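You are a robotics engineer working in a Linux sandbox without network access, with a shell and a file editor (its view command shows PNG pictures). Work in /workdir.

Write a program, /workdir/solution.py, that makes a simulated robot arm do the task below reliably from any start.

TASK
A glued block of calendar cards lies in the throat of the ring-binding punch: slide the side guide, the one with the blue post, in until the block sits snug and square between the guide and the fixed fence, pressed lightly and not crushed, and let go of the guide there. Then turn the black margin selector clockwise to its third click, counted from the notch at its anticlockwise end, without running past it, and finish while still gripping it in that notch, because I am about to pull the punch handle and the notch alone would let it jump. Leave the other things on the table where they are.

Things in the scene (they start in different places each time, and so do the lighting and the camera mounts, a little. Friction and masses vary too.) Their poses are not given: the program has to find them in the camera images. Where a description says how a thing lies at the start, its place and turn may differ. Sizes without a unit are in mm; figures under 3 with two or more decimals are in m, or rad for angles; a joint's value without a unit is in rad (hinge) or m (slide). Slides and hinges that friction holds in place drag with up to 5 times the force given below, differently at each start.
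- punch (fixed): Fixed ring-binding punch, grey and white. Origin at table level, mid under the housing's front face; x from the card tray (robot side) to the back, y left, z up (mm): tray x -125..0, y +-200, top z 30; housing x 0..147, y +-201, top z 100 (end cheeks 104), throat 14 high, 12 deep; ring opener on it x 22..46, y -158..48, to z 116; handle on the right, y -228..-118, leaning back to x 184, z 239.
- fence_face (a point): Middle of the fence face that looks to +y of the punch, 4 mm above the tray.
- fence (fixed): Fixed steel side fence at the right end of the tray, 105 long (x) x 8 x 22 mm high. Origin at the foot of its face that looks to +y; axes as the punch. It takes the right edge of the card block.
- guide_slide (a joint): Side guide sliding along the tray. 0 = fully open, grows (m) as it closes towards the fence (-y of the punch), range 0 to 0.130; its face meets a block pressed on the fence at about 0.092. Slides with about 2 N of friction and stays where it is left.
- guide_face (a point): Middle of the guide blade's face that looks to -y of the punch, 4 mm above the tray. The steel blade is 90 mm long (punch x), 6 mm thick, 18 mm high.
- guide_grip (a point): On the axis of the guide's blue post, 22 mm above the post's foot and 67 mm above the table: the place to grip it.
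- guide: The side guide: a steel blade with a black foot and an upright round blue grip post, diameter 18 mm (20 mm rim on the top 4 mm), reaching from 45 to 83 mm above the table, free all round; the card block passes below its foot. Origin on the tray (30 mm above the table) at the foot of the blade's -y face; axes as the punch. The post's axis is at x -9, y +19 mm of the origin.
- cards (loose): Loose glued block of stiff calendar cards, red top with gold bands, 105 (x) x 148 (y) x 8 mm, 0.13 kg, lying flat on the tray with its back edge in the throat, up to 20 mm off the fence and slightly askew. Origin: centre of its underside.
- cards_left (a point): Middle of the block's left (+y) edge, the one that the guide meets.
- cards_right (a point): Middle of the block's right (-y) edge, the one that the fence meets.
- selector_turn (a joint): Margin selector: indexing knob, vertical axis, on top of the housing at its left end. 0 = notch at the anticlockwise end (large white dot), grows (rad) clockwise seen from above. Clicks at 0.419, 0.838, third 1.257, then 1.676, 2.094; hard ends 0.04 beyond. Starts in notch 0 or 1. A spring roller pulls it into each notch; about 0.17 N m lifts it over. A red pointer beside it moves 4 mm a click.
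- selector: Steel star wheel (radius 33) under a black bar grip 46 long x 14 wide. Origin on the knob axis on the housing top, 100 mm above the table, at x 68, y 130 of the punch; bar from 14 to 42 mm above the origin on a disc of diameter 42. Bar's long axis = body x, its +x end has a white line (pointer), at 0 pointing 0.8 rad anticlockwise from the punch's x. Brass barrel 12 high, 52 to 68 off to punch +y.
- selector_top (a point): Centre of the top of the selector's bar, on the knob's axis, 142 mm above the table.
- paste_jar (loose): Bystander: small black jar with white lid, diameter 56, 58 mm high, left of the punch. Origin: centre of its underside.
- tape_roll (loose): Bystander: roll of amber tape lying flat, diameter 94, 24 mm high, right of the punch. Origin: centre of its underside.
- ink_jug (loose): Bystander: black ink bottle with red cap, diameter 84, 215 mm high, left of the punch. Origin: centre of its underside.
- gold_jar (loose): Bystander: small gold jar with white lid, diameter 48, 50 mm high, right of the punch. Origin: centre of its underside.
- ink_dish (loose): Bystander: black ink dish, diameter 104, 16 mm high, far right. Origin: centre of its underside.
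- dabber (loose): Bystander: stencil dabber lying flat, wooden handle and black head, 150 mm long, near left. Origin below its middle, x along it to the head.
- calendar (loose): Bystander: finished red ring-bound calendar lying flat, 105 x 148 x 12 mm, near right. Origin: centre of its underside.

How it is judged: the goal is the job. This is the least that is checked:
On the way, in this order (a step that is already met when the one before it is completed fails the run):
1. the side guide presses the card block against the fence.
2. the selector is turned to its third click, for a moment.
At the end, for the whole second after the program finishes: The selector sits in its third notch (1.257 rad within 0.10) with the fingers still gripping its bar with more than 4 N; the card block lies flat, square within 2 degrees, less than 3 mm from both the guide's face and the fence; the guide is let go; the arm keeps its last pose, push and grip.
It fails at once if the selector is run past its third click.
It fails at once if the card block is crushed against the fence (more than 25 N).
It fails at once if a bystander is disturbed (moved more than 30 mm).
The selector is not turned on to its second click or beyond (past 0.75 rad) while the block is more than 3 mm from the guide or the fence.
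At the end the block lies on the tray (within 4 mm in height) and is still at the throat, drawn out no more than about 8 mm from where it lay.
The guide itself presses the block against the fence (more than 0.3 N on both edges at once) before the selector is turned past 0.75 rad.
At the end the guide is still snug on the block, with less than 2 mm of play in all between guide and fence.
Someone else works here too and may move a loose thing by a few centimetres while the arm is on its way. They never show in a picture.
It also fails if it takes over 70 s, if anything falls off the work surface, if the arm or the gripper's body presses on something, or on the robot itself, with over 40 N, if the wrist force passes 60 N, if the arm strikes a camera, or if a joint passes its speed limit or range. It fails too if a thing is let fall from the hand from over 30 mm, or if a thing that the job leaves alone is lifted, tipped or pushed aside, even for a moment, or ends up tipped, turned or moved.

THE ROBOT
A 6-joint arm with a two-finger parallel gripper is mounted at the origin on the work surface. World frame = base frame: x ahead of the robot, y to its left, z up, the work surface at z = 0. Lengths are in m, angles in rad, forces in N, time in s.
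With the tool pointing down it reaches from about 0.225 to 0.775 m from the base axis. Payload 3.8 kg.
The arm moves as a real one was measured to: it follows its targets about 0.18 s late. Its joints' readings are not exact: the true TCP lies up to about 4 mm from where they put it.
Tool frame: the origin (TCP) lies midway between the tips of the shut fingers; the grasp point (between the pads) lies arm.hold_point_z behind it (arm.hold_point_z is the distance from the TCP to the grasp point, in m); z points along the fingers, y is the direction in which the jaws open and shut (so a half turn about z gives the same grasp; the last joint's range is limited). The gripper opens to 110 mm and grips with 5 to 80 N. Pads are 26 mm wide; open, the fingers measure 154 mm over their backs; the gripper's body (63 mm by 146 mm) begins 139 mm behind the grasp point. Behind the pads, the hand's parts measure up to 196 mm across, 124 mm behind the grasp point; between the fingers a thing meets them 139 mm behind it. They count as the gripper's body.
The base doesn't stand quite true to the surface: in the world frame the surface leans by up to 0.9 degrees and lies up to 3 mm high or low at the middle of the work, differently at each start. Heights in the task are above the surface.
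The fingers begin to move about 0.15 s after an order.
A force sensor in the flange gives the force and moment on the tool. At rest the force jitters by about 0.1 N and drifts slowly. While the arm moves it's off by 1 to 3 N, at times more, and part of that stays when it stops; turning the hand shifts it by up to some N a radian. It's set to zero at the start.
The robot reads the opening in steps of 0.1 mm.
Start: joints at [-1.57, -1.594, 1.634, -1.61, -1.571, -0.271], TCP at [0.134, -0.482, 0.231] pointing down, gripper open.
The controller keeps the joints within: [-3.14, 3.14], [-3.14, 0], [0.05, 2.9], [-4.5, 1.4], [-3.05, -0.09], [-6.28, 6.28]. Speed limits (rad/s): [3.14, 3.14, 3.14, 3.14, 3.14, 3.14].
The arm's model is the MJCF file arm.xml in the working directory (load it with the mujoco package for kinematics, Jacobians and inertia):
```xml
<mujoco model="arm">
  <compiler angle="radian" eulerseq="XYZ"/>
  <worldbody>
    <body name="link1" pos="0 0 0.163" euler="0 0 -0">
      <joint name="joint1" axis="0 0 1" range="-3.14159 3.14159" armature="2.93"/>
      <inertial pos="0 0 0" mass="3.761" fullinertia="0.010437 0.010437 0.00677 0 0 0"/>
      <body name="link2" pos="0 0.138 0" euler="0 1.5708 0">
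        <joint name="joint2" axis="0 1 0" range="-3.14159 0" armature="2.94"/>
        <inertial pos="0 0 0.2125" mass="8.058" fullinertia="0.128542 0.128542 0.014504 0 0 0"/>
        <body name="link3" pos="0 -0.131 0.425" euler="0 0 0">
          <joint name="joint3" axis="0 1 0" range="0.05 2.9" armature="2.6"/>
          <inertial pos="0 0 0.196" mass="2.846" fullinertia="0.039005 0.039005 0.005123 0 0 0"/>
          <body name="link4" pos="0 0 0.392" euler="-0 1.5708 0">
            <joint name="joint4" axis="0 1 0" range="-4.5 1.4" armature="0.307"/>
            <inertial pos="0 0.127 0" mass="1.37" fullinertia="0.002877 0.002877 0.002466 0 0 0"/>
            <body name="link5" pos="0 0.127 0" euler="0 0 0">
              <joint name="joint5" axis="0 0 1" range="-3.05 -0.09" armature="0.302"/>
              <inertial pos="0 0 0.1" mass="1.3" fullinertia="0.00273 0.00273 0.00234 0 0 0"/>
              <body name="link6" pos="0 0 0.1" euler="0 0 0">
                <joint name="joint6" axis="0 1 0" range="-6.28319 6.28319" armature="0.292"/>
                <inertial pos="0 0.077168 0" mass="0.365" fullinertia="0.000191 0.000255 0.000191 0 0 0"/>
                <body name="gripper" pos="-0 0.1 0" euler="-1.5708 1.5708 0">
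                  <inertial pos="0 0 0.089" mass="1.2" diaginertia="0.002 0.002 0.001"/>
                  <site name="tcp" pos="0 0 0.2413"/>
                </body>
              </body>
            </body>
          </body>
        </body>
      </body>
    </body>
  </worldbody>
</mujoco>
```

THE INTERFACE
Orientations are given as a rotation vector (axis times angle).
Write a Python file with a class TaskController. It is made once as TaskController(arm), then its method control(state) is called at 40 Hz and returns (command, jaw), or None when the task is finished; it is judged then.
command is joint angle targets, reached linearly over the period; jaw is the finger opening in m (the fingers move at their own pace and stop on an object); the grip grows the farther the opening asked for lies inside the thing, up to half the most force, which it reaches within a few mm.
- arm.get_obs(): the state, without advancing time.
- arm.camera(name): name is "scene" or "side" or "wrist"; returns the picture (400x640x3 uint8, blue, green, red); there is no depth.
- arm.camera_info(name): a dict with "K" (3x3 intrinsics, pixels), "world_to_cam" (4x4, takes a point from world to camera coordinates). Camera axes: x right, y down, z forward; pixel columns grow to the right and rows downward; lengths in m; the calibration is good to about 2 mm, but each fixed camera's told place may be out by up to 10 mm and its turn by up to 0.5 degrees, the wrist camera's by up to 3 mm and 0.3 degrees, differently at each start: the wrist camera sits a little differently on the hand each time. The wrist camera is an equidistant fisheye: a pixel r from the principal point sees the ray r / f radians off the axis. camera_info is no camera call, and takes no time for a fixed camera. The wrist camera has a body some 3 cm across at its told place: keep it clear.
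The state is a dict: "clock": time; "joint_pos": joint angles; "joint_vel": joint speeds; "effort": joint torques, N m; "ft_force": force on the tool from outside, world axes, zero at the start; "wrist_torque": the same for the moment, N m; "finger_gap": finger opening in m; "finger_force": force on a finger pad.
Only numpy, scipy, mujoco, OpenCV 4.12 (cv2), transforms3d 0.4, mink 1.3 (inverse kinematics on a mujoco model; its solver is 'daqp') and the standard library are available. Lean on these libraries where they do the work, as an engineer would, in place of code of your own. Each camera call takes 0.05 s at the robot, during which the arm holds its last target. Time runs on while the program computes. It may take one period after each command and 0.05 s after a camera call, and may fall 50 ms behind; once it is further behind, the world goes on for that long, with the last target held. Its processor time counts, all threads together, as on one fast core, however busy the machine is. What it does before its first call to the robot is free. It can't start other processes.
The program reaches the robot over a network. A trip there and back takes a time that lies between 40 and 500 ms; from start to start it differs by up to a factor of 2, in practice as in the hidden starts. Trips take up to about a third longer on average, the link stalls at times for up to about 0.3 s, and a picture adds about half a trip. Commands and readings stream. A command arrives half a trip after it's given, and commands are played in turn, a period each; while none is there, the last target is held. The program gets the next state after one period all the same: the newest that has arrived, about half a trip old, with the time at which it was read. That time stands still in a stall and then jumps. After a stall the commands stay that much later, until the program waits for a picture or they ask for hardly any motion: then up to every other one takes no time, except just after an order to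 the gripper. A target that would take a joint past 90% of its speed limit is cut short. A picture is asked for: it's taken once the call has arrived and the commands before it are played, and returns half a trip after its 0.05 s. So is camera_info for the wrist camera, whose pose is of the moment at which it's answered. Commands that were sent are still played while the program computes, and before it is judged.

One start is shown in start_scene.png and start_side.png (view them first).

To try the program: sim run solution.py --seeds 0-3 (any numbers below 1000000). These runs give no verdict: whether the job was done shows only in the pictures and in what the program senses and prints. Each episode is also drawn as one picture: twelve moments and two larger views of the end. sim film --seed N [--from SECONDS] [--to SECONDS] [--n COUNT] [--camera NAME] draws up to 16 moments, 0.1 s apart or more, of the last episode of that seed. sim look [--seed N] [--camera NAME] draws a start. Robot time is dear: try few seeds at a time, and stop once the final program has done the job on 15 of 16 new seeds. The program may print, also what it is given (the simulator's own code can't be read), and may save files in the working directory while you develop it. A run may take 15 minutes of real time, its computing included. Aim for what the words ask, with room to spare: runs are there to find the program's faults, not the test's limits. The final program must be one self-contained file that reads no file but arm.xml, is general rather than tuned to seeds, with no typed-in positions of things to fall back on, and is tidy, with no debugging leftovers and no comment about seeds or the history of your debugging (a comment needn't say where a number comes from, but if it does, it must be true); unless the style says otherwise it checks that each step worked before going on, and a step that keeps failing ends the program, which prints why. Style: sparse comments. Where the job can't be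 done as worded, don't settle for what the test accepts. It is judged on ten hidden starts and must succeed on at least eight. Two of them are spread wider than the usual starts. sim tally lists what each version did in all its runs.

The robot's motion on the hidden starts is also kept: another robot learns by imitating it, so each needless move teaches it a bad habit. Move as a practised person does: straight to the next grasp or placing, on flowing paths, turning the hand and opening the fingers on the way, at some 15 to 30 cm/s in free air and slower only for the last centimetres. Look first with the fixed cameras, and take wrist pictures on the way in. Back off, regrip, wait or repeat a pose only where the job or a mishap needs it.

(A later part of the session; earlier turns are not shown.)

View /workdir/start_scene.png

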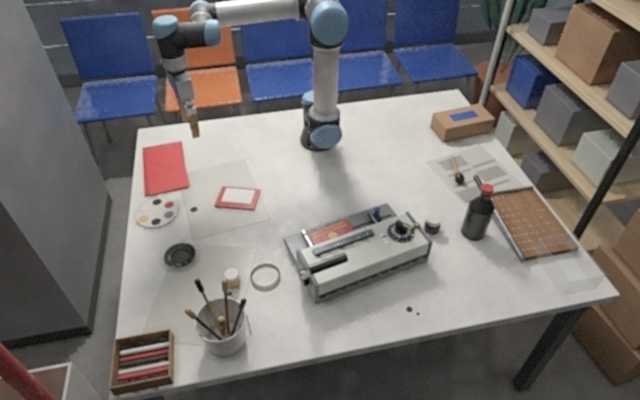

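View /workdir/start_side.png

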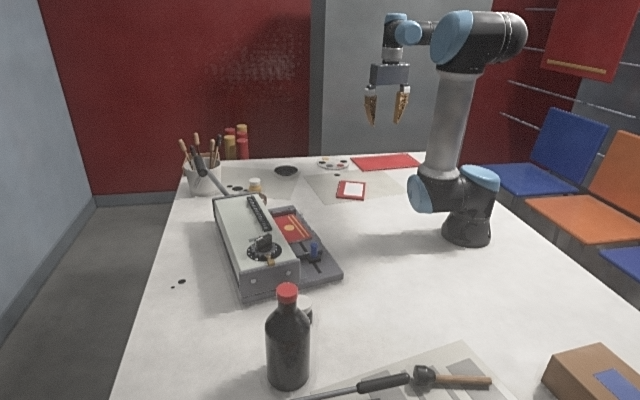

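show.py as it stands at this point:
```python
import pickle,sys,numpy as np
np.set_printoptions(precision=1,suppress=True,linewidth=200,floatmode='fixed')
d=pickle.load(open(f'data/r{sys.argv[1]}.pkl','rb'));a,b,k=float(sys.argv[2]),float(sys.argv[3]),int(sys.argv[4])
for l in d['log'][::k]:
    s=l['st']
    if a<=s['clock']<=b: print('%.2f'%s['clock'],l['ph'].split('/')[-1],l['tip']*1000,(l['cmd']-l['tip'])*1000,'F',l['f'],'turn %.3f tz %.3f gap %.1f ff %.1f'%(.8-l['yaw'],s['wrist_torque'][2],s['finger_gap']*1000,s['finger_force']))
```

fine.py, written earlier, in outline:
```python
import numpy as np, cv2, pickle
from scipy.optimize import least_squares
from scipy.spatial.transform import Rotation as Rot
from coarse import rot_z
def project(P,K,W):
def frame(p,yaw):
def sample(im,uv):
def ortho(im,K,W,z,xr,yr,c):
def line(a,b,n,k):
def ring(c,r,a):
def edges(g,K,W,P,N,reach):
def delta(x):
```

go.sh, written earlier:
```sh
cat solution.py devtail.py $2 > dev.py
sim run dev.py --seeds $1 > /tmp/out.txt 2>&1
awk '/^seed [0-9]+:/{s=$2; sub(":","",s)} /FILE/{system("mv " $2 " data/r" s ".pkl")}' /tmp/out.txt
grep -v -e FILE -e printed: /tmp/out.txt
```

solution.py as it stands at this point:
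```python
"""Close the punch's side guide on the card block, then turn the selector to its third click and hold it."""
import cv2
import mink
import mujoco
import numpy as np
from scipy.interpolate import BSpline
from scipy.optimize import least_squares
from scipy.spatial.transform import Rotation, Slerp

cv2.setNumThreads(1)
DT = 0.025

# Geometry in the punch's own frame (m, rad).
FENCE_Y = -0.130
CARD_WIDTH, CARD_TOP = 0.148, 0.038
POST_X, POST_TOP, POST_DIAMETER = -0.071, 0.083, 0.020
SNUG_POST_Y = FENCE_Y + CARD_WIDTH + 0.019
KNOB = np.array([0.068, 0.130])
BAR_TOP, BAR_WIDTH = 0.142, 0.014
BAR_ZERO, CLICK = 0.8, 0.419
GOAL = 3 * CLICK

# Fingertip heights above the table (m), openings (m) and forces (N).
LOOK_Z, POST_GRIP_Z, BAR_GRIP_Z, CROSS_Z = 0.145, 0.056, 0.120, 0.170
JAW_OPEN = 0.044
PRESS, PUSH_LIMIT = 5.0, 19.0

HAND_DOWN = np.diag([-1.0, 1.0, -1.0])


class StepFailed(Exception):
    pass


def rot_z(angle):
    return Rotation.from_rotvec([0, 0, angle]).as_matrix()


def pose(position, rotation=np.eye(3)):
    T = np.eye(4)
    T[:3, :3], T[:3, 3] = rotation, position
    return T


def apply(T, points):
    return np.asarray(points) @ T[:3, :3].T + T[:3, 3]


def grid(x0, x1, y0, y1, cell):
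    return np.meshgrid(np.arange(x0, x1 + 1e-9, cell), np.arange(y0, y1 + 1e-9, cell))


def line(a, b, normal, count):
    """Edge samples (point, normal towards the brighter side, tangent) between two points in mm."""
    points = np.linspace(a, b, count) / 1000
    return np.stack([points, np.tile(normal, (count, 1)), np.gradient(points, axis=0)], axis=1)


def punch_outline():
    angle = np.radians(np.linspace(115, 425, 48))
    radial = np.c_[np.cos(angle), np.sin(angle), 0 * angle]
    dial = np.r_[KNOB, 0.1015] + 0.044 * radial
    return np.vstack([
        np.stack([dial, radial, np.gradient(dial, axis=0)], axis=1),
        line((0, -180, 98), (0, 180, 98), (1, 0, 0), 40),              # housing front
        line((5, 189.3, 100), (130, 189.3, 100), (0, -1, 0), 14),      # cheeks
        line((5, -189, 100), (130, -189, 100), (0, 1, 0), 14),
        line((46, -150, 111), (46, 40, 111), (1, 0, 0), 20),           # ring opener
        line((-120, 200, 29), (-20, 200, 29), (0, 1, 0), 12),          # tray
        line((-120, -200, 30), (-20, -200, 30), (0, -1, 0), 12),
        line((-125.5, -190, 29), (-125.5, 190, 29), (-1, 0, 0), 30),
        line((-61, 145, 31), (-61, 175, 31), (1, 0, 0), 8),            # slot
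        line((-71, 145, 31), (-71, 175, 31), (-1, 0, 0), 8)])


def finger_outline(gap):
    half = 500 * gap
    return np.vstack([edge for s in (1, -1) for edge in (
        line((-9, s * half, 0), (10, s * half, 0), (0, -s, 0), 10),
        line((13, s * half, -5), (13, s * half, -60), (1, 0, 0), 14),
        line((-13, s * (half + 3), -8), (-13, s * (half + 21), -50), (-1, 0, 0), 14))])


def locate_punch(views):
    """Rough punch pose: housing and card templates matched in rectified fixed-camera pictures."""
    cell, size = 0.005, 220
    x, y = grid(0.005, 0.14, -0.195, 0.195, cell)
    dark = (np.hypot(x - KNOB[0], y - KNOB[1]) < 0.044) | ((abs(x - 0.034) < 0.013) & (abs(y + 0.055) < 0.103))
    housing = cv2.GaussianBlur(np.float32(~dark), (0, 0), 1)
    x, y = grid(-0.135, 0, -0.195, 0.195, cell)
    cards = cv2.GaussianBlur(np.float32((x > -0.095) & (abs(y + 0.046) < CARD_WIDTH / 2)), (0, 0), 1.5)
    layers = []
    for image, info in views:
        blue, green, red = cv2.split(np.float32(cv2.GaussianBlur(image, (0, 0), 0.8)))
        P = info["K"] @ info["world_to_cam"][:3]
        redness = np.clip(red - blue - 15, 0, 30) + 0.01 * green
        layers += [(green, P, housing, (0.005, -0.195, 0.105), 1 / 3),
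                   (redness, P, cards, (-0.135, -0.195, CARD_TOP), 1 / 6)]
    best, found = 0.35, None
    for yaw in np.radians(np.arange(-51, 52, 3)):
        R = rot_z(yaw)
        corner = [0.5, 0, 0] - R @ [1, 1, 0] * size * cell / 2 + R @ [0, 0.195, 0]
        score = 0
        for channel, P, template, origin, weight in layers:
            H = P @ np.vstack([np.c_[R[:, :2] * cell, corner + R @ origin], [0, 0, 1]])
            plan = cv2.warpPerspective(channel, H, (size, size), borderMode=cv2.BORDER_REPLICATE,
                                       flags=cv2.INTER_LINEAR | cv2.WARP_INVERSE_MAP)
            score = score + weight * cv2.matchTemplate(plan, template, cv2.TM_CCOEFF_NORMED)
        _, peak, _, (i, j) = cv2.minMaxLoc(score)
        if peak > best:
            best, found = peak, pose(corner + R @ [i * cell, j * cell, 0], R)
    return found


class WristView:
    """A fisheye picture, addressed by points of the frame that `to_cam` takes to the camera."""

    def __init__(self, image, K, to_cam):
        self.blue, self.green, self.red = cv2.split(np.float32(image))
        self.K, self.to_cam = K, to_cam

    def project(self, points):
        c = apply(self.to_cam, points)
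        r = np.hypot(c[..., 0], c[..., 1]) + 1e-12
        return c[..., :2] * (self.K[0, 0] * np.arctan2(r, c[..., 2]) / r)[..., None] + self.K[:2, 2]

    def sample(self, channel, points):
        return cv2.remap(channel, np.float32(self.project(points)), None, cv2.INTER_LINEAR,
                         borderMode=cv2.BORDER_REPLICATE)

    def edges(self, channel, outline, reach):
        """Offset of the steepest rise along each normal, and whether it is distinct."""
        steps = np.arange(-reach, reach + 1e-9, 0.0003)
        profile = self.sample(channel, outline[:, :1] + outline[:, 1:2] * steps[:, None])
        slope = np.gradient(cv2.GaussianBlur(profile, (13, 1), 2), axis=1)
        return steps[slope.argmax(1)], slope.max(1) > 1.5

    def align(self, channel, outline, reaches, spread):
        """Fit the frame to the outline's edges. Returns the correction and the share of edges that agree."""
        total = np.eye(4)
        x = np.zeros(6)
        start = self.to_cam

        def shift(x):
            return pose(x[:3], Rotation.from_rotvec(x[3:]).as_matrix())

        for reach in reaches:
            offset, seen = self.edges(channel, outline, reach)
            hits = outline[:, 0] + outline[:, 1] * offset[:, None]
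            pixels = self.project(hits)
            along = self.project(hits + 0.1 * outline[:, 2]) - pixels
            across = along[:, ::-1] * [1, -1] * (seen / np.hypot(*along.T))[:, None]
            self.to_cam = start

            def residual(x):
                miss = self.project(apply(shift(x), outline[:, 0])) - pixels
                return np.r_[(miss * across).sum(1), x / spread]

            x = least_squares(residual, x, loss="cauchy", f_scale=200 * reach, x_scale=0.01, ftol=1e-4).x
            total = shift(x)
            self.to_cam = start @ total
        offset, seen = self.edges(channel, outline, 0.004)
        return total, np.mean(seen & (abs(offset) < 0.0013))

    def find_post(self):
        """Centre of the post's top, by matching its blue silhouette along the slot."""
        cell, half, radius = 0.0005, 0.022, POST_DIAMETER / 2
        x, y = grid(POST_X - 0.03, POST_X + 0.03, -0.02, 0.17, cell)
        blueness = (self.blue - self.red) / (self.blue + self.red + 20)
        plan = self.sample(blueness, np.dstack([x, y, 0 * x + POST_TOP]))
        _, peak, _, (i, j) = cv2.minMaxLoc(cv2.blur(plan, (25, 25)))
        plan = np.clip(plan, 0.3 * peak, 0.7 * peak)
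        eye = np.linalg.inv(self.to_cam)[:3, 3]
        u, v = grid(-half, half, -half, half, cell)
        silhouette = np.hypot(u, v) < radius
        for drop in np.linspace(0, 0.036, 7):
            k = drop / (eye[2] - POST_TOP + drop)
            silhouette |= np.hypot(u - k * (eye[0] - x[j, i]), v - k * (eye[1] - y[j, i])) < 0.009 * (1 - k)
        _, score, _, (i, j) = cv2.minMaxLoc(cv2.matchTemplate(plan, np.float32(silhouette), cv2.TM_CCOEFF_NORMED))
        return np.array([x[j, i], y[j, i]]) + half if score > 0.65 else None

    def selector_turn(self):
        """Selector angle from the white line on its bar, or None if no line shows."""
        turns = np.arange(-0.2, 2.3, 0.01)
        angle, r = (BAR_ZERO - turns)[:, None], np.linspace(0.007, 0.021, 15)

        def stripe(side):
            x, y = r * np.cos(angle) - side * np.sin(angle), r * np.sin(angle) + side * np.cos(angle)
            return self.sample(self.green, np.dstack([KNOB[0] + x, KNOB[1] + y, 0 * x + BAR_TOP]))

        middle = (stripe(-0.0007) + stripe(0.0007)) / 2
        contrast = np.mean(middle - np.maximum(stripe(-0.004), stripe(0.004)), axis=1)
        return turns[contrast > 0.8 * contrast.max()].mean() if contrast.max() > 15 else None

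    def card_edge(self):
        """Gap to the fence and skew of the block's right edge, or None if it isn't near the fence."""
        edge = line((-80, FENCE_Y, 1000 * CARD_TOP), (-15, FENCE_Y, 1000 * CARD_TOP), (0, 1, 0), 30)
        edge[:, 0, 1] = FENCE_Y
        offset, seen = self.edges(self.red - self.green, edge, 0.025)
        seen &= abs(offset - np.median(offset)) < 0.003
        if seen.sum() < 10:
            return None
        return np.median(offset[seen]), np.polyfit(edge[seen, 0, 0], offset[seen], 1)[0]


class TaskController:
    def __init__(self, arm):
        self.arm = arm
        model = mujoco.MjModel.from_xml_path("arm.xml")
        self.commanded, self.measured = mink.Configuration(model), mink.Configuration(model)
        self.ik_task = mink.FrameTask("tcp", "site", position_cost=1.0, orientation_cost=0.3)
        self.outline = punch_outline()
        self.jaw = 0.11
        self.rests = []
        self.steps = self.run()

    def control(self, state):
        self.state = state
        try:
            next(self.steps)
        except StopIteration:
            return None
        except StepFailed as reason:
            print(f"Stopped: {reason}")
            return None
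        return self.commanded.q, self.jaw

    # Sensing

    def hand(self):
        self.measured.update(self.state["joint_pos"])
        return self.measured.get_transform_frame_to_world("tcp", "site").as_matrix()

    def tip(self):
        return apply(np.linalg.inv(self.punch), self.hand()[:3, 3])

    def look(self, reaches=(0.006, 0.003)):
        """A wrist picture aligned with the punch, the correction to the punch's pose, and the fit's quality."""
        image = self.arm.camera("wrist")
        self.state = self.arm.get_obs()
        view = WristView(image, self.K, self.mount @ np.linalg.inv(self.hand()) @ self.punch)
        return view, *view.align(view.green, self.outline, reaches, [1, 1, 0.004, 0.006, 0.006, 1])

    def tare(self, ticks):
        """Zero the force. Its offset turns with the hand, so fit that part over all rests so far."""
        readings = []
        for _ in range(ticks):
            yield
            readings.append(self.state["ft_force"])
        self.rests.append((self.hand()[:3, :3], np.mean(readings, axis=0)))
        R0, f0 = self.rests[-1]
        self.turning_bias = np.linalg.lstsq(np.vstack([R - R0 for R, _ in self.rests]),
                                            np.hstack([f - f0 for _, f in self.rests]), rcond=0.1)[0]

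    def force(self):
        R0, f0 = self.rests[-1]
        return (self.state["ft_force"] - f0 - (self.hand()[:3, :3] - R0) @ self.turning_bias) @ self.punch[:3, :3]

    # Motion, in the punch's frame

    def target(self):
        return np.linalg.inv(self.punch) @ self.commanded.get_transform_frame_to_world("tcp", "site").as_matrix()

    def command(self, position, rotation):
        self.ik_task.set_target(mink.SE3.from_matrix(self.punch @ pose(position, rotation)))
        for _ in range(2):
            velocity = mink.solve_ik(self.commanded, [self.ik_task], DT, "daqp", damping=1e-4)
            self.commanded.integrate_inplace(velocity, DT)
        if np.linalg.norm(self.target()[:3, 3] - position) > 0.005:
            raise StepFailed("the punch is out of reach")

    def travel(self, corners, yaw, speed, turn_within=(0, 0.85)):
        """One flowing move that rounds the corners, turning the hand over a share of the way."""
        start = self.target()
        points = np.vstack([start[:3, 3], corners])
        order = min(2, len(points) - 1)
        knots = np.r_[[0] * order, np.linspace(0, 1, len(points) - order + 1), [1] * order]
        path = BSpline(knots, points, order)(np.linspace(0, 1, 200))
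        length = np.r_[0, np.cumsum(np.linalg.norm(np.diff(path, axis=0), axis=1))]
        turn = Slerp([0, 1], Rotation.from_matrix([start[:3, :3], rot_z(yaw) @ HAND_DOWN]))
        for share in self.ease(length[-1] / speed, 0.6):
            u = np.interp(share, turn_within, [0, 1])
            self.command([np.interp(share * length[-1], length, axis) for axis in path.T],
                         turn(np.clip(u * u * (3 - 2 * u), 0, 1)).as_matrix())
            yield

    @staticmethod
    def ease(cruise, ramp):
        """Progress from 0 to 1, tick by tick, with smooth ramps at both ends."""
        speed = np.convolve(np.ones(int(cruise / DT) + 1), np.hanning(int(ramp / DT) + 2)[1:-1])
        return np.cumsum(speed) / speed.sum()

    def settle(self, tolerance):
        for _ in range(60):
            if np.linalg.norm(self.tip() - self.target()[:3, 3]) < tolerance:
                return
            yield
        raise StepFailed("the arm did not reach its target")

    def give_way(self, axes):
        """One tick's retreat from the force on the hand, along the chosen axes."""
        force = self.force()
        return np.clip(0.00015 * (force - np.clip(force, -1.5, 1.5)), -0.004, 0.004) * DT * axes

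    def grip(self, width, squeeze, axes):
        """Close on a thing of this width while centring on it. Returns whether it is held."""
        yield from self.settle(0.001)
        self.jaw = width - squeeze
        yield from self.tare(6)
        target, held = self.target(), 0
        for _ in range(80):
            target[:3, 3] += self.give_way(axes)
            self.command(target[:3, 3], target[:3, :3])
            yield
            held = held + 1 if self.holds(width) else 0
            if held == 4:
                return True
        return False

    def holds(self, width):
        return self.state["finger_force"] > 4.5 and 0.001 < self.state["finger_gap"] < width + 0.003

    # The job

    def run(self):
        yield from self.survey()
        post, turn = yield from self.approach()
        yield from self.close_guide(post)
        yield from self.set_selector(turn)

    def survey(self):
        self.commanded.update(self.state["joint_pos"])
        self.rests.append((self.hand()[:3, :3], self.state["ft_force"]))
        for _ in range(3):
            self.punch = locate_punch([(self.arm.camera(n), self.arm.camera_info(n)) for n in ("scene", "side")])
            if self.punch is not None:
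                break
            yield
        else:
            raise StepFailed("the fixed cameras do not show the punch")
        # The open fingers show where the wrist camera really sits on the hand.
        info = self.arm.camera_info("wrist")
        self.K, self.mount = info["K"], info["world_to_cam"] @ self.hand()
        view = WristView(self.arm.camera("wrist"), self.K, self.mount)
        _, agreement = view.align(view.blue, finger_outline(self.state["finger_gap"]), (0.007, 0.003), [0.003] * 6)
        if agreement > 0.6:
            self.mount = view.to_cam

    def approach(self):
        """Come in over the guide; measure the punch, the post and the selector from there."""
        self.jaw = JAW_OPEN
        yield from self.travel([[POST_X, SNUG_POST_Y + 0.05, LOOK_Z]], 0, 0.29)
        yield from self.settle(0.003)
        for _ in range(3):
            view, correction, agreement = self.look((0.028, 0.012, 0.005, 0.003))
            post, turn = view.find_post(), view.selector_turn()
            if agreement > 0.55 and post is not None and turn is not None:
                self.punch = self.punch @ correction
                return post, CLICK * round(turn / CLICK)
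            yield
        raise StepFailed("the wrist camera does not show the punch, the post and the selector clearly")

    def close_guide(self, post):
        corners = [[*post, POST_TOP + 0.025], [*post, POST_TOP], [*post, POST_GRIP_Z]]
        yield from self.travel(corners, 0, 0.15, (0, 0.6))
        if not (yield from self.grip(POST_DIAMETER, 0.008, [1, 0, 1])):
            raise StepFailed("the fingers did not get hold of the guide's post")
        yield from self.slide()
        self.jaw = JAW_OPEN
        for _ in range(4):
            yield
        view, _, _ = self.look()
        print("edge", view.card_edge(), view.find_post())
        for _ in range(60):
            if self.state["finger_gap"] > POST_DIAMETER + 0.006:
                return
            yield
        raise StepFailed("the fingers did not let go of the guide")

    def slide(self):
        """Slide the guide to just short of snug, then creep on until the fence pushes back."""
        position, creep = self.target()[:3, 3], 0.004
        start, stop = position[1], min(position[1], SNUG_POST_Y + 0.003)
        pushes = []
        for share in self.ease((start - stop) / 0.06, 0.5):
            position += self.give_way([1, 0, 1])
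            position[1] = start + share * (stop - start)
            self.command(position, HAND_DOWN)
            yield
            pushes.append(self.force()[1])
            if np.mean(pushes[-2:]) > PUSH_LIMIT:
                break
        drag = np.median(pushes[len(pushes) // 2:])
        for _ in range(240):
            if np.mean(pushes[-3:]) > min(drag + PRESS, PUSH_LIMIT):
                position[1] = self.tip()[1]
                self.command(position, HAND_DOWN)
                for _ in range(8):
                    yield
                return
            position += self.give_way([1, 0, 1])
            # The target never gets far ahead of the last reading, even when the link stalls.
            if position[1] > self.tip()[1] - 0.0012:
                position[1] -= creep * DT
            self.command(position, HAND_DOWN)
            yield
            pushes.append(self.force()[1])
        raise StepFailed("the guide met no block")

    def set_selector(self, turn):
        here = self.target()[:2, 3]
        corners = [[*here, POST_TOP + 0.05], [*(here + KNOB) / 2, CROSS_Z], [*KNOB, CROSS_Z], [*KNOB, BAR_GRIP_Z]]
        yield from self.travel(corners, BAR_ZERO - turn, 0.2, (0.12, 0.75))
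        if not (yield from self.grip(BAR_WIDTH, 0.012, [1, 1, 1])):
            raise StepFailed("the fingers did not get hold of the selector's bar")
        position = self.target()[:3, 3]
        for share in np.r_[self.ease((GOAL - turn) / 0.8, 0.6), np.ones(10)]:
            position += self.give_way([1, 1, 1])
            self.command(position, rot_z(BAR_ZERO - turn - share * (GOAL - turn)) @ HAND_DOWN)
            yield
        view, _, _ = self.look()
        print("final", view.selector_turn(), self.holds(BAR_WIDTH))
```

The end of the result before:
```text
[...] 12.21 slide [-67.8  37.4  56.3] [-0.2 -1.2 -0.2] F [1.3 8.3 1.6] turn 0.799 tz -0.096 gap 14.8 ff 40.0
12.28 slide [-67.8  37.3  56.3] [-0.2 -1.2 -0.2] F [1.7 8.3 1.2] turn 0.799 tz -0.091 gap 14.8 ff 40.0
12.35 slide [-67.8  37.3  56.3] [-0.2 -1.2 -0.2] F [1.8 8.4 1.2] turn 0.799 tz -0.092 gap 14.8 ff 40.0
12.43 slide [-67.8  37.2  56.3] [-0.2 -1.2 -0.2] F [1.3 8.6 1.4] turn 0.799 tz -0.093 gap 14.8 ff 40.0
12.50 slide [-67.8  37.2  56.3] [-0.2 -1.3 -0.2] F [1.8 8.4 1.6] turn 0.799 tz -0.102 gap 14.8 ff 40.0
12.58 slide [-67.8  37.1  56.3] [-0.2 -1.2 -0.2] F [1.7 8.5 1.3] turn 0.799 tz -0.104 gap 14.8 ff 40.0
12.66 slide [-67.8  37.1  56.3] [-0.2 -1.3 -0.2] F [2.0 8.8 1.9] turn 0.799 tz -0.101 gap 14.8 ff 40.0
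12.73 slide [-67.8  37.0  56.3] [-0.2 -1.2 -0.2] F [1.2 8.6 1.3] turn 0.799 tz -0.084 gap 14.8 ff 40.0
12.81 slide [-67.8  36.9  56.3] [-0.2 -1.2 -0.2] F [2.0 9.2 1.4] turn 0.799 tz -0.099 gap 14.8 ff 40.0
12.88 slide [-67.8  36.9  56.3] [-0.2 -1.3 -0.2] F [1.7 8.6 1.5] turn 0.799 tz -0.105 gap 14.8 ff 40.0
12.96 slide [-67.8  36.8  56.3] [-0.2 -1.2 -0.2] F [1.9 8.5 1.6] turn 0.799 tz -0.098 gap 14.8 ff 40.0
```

```bash
cd /workdir; python - <<'E'
s=open('solution.py').read()
a=s.index('    def slide(self):');b=s.index('    def set_selector')
s=s[:a]+'''    def slide(self):
        """Slide the guide in, slowing to a creep just short of snug, until the fence pushes back."""
        position = self.target()[:3, 3]
        start, speed, clock = position[1], 0.0, None
        pushes, drags = [], []
        for _ in range(600):
            remaining = max(position[1] - SNUG_POST_Y - 0.002, 0)
            speed = min(speed + 0.2 * DT, 0.07, CREEP + 5 * remaining)
            if self.state["clock"] != clock or remaining > 0.004:
                position += self.give_way([1, 0, 1]) - [0, speed * DT, 0]
            clock = self.state["clock"]
            self.command(position, HAND_DOWN)
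            yield
            pushes.append(self.force()[1])
            if SNUG_POST_Y + 0.003 < self.tip()[1] < start - 0.003:
                drags.append(pushes[-1])
            limit = min(np.median(drags[-30:]) + PRESS, PUSH_LIMIT) if len(drags) > 8 else PUSH_LIMIT
            if np.mean(pushes[-3:]) > (limit if remaining < 0.004 else PUSH_LIMIT):
                self.command(position + [0, 0.0006, 0], HAND_DOWN)
                for _ in range(6):
                    yield
                return
            if position[1] < SNUG_POST_Y - 0.012:
                break
        raise StepFailed("the guide met no block")

'''+s[b:]
s=s.replace("PRESS, PUSH_LIMIT = 5.0, 19.0","PRESS, PUSH_LIMIT = 4.0, 17.0\nCREEP = 0.004")
open('solution.py','w').write(s)
E
sh go.sh 0; python show.py 0 6.7 30 3
```

```text
seed 0: ran (15.19 s, 0.11 s of it while the program computed)
  peaks (forces smoothed over 0.04 s; joint_speed as a share of its limit): {'wrist_N': 14.91, 'joint_speed': 0.35}
    look t3.66 agree 0.92 knobshift [ 4.4 -5.   1.6] [13. -4. 18.]
    look t8.78 agree 0.81 knobshift [-0.1 -1.2  0.5] [-2.  0. -0.]
    edge (np.float64(-0.011499999999999927), np.float64(-0.00276923076923078)) [-0.069  0.036]
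    look t13.88 agree 0.60 knobshift [-1.6  2.1 -0.3] [-0. -2.  2.]
    final 1.2650000000000012 True
seed 0 drawn, picture: /workdir/pics/film_19_0.png
1 run
6.73 slide [-68.1  44.8  56.2] [-0.5 -5.2 -0.3] F [ 6.3  7.7 -1.1] turn 0.800 tz -0.105 gap 14.8 ff 40.0
6.81 slide [-68.1  43.1  56.2] [-0.5 -3.9 -0.3] F [ 6.1  7.9 -1.3] turn 0.799 tz -0.089 gap 14.8 ff 40.0
6.88 slide [-68.0  41.8  56.3] [-0.5 -3.0 -0.3] F [ 5.6  8.5 -0.7] turn 0.799 tz -0.099 gap 14.8 ff 40.0
6.96 slide [-68.0  41.0  56.3] [-0.5 -2.5 -0.3] F [ 5.1  8.5 -0.5] turn 0.799 tz -0.081 gap 14.8 ff 40.0
7.03 slide [-68.0  40.4  56.2] [-0.4 -2.2 -0.3] F [ 5.2  8.0 -0.3] turn 0.799 tz -0.115 gap 14.8 ff 40.0
7.11 slide [-68.0  40.0  56.3] [-0.4 -2.1 -0.3] F [ 4.2  8.9 -0.1] turn 0.799 tz -0.105 gap 14.8 ff 40.0
7.18 slide [-68.0  39.7  56.3] [-0.4 -2.1 -0.3] F [3.9 8.9 0.5] turn 0.799 tz -0.106 gap 14.8 ff 40.0
7.26 slide [-68.0  39.3  56.3] [-0.4 -2.0 -0.3] F [3.8 8.6 0.5] turn 0.799 tz -0.097 gap 14.8 ff 40.0
7.33 slide [-67.9  39.0  56.3] [-0.4 -2.0 -0.3] F [3.7 8.7 0.5] turn 0.799 tz -0.099 gap 14.8 ff 40.0
7.41 slide [-67.9  38.7  56.2] [-0.4 -2.0 -0.3] F [3.3 8.4 1.1] turn 0.799 tz -0.098 gap 14.8 ff 40.0
7.47 slide [-67.9  38.4  56.2] [-0.4 -2.0 -0.3] F [3.6 8.6 0.7] turn 0.799 tz -0.108 gap 14.8 ff 40.0
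7.56 slide [-67.9  38.1  56.2] [-0.4 -2.0 -0.3] F [3.5 8.5 1.2] turn 0.799 tz -0.094 gap 14.8 ff 40.0
7.63 slide [-67.9  37.8  56.2] [-0.3 -2.0 -0.3] F [3.2 8.6 1.5] turn 0.799 tz -0.106 gap 14.8 ff 40.0
7.71 slide [-67.9  37.5  56.2] [-0.3 -2.0 -0.3] F [2.8 8.7 1.5] turn 0.799 tz -0.113 gap 14.8 ff 40.0
7.78 slide [-67.9  37.2  56.2] [-0.3 -2.0 -0.3] F [3.0 8.9 1.0] turn 0.799 tz -0.096 gap 14.8 ff 40.0
7.86 slide [-67.9  36.9  56.2] [-0.3 -2.0 -0.3] F [2.7 8.6 1.9] turn 0.799 tz -0.099 gap 14.8 ff 40.0
7.93 slide [-67.9  36.6  56.2] [-0.3 -2.0 -0.2] F [2.9 8.9 1.7] turn 0.799 tz -0.089 gap 14.8 ff 40.0
8.00 slide [-67.8  36.3  56.3] [-0.3 -2.1 -0.3] F [2.4 8.8 2.0] turn 0.799 tz -0.085 gap 14.8 ff 40.0
8.07 slide [-67.8  36.0  56.2] [-0.3 -2.0 -0.2] F [2.7 9.1 2.0] turn 0.799 tz -0.093 gap 14.8 ff 40.0
8.16 slide [-67.8  35.7  56.2] [-0.3 -2.0 -0.2] F [2.3 8.6 2.1] turn 0.799 tz -0.097 gap 14.8 ff 40.0
8.23 slide [-67.8  35.4  56.3] [-0.3 -2.0 -0.2] F [2.4 9.5 2.5] turn 0.799 tz -0.090 gap 14.8 ff 40.0
8.30 slide [-67.8  35.4  56.3] [-0.3 -2.3 -0.2] F [ 2.4 11.0  2.2] turn 0.799 tz -0.086 gap 14.8 ff 40.0
8.38 slide [-67.8  35.3  56.3] [-0.3 -2.5 -0.2] F [ 1.9 13.0  2.7] turn 0.799 tz -0.098 gap 14.8 ff 40.0
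8.46 slide [-67.8  35.2  56.3] [-0.3 -1.8 -0.2] F [ 2.2 14.7  2.9] turn 0.799 tz -0.095 gap 14.8 ff 40.0
8.53 slide [-67.8  35.2  56.3] [-0.3 -1.8 -0.2] F [ 2.0 15.4  2.9] turn 0.799 tz -0.095 gap 14.8 ff 40.0
8.61 close_guide [-67.8  35.2  56.3] [-0.3 -1.8 -0.2] F [ 2.0 14.6  2.7] turn 0.799 tz -0.094 gap 14.8 ff 40.0
8.80 close_guide [-68.0  34.3  56.2] [-0.1 -0.9 -0.2] F [ 0.5 -0.4 -0.2] turn 0.799 tz -0.070 gap 24.0 ff 0.0
8.88 travel [-68.1  33.5  56.1] [ 0.0 -0.1  0.1] F [ 0.1  0.2 -0.5] turn 0.800 tz -0.072 gap 39.6 ff 0.0
8.95 travel [-68.1  33.4  56.0] [ 0.0 -0.0  1.2] F [-0.2  0.7  0.0] turn 0.800 tz -0.071 gap 43.2 ff 0.0
9.03 travel [-68.1  33.4  56.1] [0.0 0.0 4.6] F [ 0.1  0.5 -0.1] turn 0.800 tz -0.087 gap 43.8 ff 0.0
9.10 travel [-68.2  33.4  56.5] [ 0.3  0.1 10.9] F [-0.1  0.6 -0.5] turn 0.800 tz -0.076 gap 44.0 ff 0.0
9.18 travel [-68.2  33.4  58.2] [ 0.9  0.5 19.6] F [ 0.1  0.2 -0.7] turn 0.800 tz -0.069 gap 44.0 ff 0.0
9.25 travel [-68.2  33.5  62.0] [ 2.2  1.4 28.7] F [ 0.1  0.1 -1.1] turn 0.800 tz -0.061 gap 44.0 ff 0.0
9.32 travel [-68.0  33.6  67.8] [ 4.5  3.0 37.1] F [ 0.1  0.0 -1.8] turn 0.800 tz -0.081 gap 44.0 ff 0.0
9.39 travel [-67.2  34.1  77.1] [ 7.7  5.4 41.7] F [-1.1 -0.2 -0.8] turn 0.800 tz -0.076 gap 44.0 ff 0.0
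9.45 travel [-66.1  34.8  86.0] [12.5  8.9 45.6] F [ 0.0 -0.1 -0.5] turn 0.795 tz -0.081 gap 44.0 ff 0.0
9.55 travel [-62.6  37.0 103.1] [17.0 12.4 39.5] F [ 0.3  0.1 -0.4] turn 0.765 tz -0.074 gap 44.0 ff 0.0
9.62 travel [-59.7  38.9 113.8] [24.2 17.6 36.8] F [1.2 0.1 0.4] turn 0.735 tz -0.079 gap 44.0 ff 0.0
9.70 travel [-56.4  41.5 123.0] [32.0 23.0 33.4] F [-0.5 -0.3 -1.0] turn 0.692 tz -0.104 gap 44.0 ff 0.0
9.78 travel [-50.6  45.5 132.9] [37.7 27.1 28.2] F [-0.6 -0.3 -0.3] turn 0.627 tz -0.091 gap 44.0 ff 0.0
9.85 travel [-42.6  51.0 142.2] [41.3 29.8 22.8] F [-0.6 -0.4  0.8] turn 0.545 tz -0.104 gap 44.0 ff 0.0
9.93 travel [-33.1  57.7 149.8] [43.5 31.5 18.0] F [-0.4  0.3 -1.0] turn 0.451 tz -0.106 gap 44.0 ff 0.0
10.00 travel [-22.5  65.1 155.9] [45.0 32.5 13.6] F [-0.3  1.0 -0.7] turn 0.354 tz -0.110 gap 44.0 ff 0.0
10.07 travel [-11.4  73.0 160.8] [45.9 33.2  9.2] F [-0.6  0.9 -0.2] turn 0.259 tz -0.124 gap 44.0 ff 0.0
10.15 travel [  0.1  81.2 164.6] [46.3 33.5  3.3] F [-0.2  1.1 -0.9] turn 0.173 tz -0.144 gap 44.0 ff 0.0
10.22 travel [ 11.8  89.5 167.4] [45.0 32.6 -6.5] F [-1.8  0.8  0.6] turn 0.102 tz -0.133 gap 44.0 ff 0.0
10.30 travel [ 23.7  98.0 168.9] [ 39.8  28.9 -19.4] F [ 0.1 -0.7  1.0] turn 0.052 tz -0.140 gap 44.0 ff 0.0
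10.38 travel [ 35.7 106.4 168.6] [ 31.0  22.7 -30.7] F [ 0.2 -0.3  0.5] turn 0.025 tz -0.148 gap 44.0 ff 0.0
10.45 travel [ 46.8 114.3 164.9] [ 20.9  15.5 -36.2] F [0.3 1.1 0.6] turn 0.011 tz -0.148 gap 44.0 ff 0.0
10.53 travel [ 55.6 120.7 157.3] [ 12.4   9.3 -34.1] F [0.8 0.1 1.3] turn 0.005 tz -0.143 gap 44.0 ff 0.0
10.60 travel [ 61.4 125.1 147.5] [  6.6   4.9 -26.8] F [1.5 0.2 0.6] turn 0.002 tz -0.161 gap 44.0 ff 0.0
10.68 travel [ 64.7 127.6 137.8] [  3.3   2.4 -17.7] F [0.7 0.2 0.6] turn 0.001 tz -0.156 gap 44.0 ff 0.0
10.75 settle [ 66.4 128.9 130.1] [  1.6   1.1 -10.1] F [ 0.0 -0.3  0.0] turn 0.000 tz -0.138 gap 44.0 ff 0.0
10.82 settle [ 67.2 129.5 125.1] [ 0.8  0.5 -5.1] F [ 0.2 -0.6 -0.4] turn 0.000 tz -0.132 gap 44.0 ff 0.0
10.90 settle [ 67.6 129.8 122.3] [ 0.4  0.2 -2.3] F [ 0.6  0.2 -0.1] turn 0.000 tz -0.163 gap 44.0 ff 0.0
10.97 tare [ 67.8 129.9 121.0] [ 0.2  0.1 -1.0] F [ 0.4 -0.3  0.0] turn 0.000 tz -0.160 gap 44.0 ff 0.0
11.05 tare [ 67.9 130.0 120.4] [ 0.1  0.0 -0.4] F [0.5 0.2 0.0] turn 0.000 tz -0.153 gap 44.0 ff 0.0
11.12 grip [ 68.0 130.0 120.2] [ 0.0  0.0 -0.2] F [-0.1 -0.2  0.0] turn -0.000 tz -0.145 gap 44.0 ff 0.0
11.19 grip [ 68.0 130.0 120.1] [ 0.0  0.0 -0.1] F [-0.3  0.1  0.2] turn -0.000 tz -0.154 gap 42.5 ff 0.0
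11.28 grip [ 68.0 130.0 120.0] [ 0.0  0.0 -0.0] F [-0.6 -0.0 -0.0] turn -0.000 tz -0.169 gap 18.1 ff 0.0
11.35 grip [ 67.5 130.5 119.9] [ 0.5 -0.5  0.1] F [-5.3  2.8  2.1] turn -0.000 tz -0.037 gap 11.9 ff 40.0
11.42 set_selector [ 67.4 130.5 119.9] [ 0.4 -0.5  0.1] F [-5.2  2.3  2.3] turn -0.001 tz -0.038 gap 11.9 ff 40.0
11.49 set_selector [ 67.4 130.5 120.0] [ 0.4 -0.5  0.1] F [-5.1  2.6  2.3] turn -0.000 tz -0.047 gap 11.9 ff 40.0
11.57 set_selector [ 67.4 130.6 120.0] [ 0.4 -0.5  0.1] F [-4.7  2.5  1.9] turn -0.000 tz -0.017 gap 11.9 ff 40.0
11.65 set_selector [ 67.4 130.6 120.0] [ 0.4 -0.5  0.1] F [-4.4  2.8  1.9] turn 0.001 tz 0.032 gap 11.9 ff 40.0
11.72 set_selector [ 67.4 130.6 120.0] [ 0.4 -0.5  0.1] F [-4.0  2.3  1.9] turn 0.008 tz 0.118 gap 11.9 ff 40.0
11.80 set_selector [ 67.4 130.6 120.0] [ 0.4 -0.5  0.1] F [-3.5  2.7  1.7] turn 0.022 tz 0.103 gap 11.9 ff 40.0
11.88 set_selector [ 67.4 130.6 120.0] [ 0.3 -0.5  0.1] F [-3.9  2.1  1.2] turn 0.049 tz 0.091 gap 11.9 ff 40.0
11.95 set_selector [ 67.3 130.6 120.0] [ 0.3 -0.5  0.1] F [-2.7  2.4  0.8] turn 0.087 tz 0.058 gap 11.9 ff 40.0
12.03 set_selector [ 67.3 130.6 120.0] [ 0.3 -0.5  0.1] F [-3.6  2.3  0.8] turn 0.134 tz 0.022 gap 11.9 ff 40.0
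12.10 set_selector [ 67.3 130.7 120.0] [ 0.4 -0.5  0.1] F [-3.6  2.9  0.8] turn 0.188 tz -0.042 gap 11.9 ff 40.0
12.18 set_selector [ 67.3 130.7 120.0] [ 0.4 -0.6  0.1] F [-3.4  3.2  0.7] turn 0.245 tz -0.086 gap 11.9 ff 40.0
12.25 set_selector [ 67.2 130.8 120.0] [ 0.4 -0.6  0.1] F [-3.5  4.4  1.2] turn 0.304 tz -0.129 gap 11.9 ff 40.0
12.32 set_selector [ 67.2 130.8 120.0] [ 0.3 -0.6  0.1] F [-3.0  4.2  0.7] turn 0.356 tz -0.161 gap 11.9 ff 40.0
12.40 set_selector [ 67.2 130.9 120.0] [ 0.4 -0.6  0.1] F [-5.2  4.1  1.5] turn 0.423 tz 0.112 gap 11.9 ff 40.0
12.47 set_selector [ 67.1 130.9 120.0] [ 0.4 -0.7  0.1] F [-4.1  4.4  1.9] turn 0.482 tz 0.111 gap 11.9 ff 40.0
12.55 set_selector [ 67.1 131.0 120.0] [ 0.4 -0.7  0.1] F [-3.5  4.7  1.7] turn 0.542 tz 0.070 gap 11.9 ff 40.0
12.62 set_selector [ 67.1 131.0 120.0] [ 0.4 -0.7  0.1] F [-3.3  4.5  1.0] turn 0.602 tz 0.012 gap 11.9 ff 40.0
12.70 set_selector [ 67.1 131.1 120.0] [ 0.3 -0.7  0.1] F [-2.9  4.1  0.8] turn 0.662 tz -0.042 gap 11.9 ff 40.0
12.78 set_selector [ 67.1 131.1 120.0] [ 0.3 -0.7  0.1] F [-2.8  5.0  0.2] turn 0.722 tz -0.078 gap 11.9 ff 40.0
12.85 set_selector [ 67.1 131.2 120.0] [ 0.3 -0.7  0.1] F [-3.1  4.9  0.8] turn 0.781 tz -0.118 gap 11.9 ff 40.0
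12.93 set_selector [ 67.1 131.3 120.0] [ 0.3 -0.8  0.1] F [-3.4  4.3  1.2] turn 0.841 tz 0.152 gap 11.9 ff 40.0
13.00 set_selector [ 67.1 131.3 120.0] [ 0.3 -0.8  0.1] F [-2.1  4.5  0.5] turn 0.901 tz 0.147 gap 11.9 ff 40.0
13.07 set_selector [ 67.1 131.4 120.0] [ 0.3 -0.8  0.1] F [-1.5  5.4  0.1] turn 0.961 tz 0.096 gap 11.9 ff 40.0
13.15 set_selector [ 67.1 131.4 120.0] [ 0.3 -0.8  0.1] F [-1.1  5.0 -0.0] turn 1.021 tz 0.051 gap 11.9 ff 40.0
13.22 set_selector [ 67.1 131.5 120.0] [ 0.3 -0.8  0.1] F [-1.8  4.9  0.1] turn 1.079 tz -0.019 gap 11.9 ff 40.0
13.30 set_selector [ 67.1 131.5 120.0] [ 0.3 -0.8  0.1] F [-0.9  5.2 -0.9] turn 1.132 tz -0.065 gap 11.9 ff 40.0
13.38 set_selector [ 67.1 131.6 120.0] [ 0.2 -0.8  0.1] F [-0.9  6.1 -0.6] turn 1.177 tz -0.081 gap 11.9 ff 40.0
13.45 set_selector [ 67.2 131.6 120.0] [ 0.2 -0.8  0.1] F [-1.4  6.1  0.3] turn 1.211 tz -0.110 gap 11.9 ff 40.0
13.53 set_selector [ 67.2 131.6 120.0] [ 0.2 -0.8  0.1] F [-0.9  5.6 -0.2] turn 1.233 tz -0.135 gap 11.9 ff 40.0
13.60 set_selector [ 67.2 131.6 120.0] [ 0.2 -0.8  0.1] F [-1.0  5.1 -0.4] turn 1.245 tz -0.130 gap 11.9 ff 40.0
13.68 set_selector [ 67.2 131.7 120.0] [ 0.2 -0.7  0.1] F [-1.0  5.0 -0.2] turn 1.251 tz -0.056 gap 11.9 ff 40.0
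13.75  [ 67.2 131.7 120.0] [ 0.2 -0.7  0.1] F [-1.3  4.3  0.1] turn 1.256 tz 0.039 gap 11.9 ff 40.0
```

View /workdir/pics/film_19_0.png

```bash
cd /workdir; python -c "
import pickle,cv2,numpy as np
from fine import ortho
V=pickle.load(open('data/r0.pkl','rb'))['views']
a=np.hstack([cv2.resize(v['im'],None,fx=1.5,fy=1.5,interpolation=cv2.INTER_CUBIC) for v in V[1:]])
b=np.hstack([ortho(v['im'],v['K'],v['C'],.038,(-.125,.0),(-.17,.07),.00025)[:,:960] for v in V[:2]])
cv2.imwrite('/tmp/a.png',np.vstack([a,b]))"
```

View /tmp/a.png

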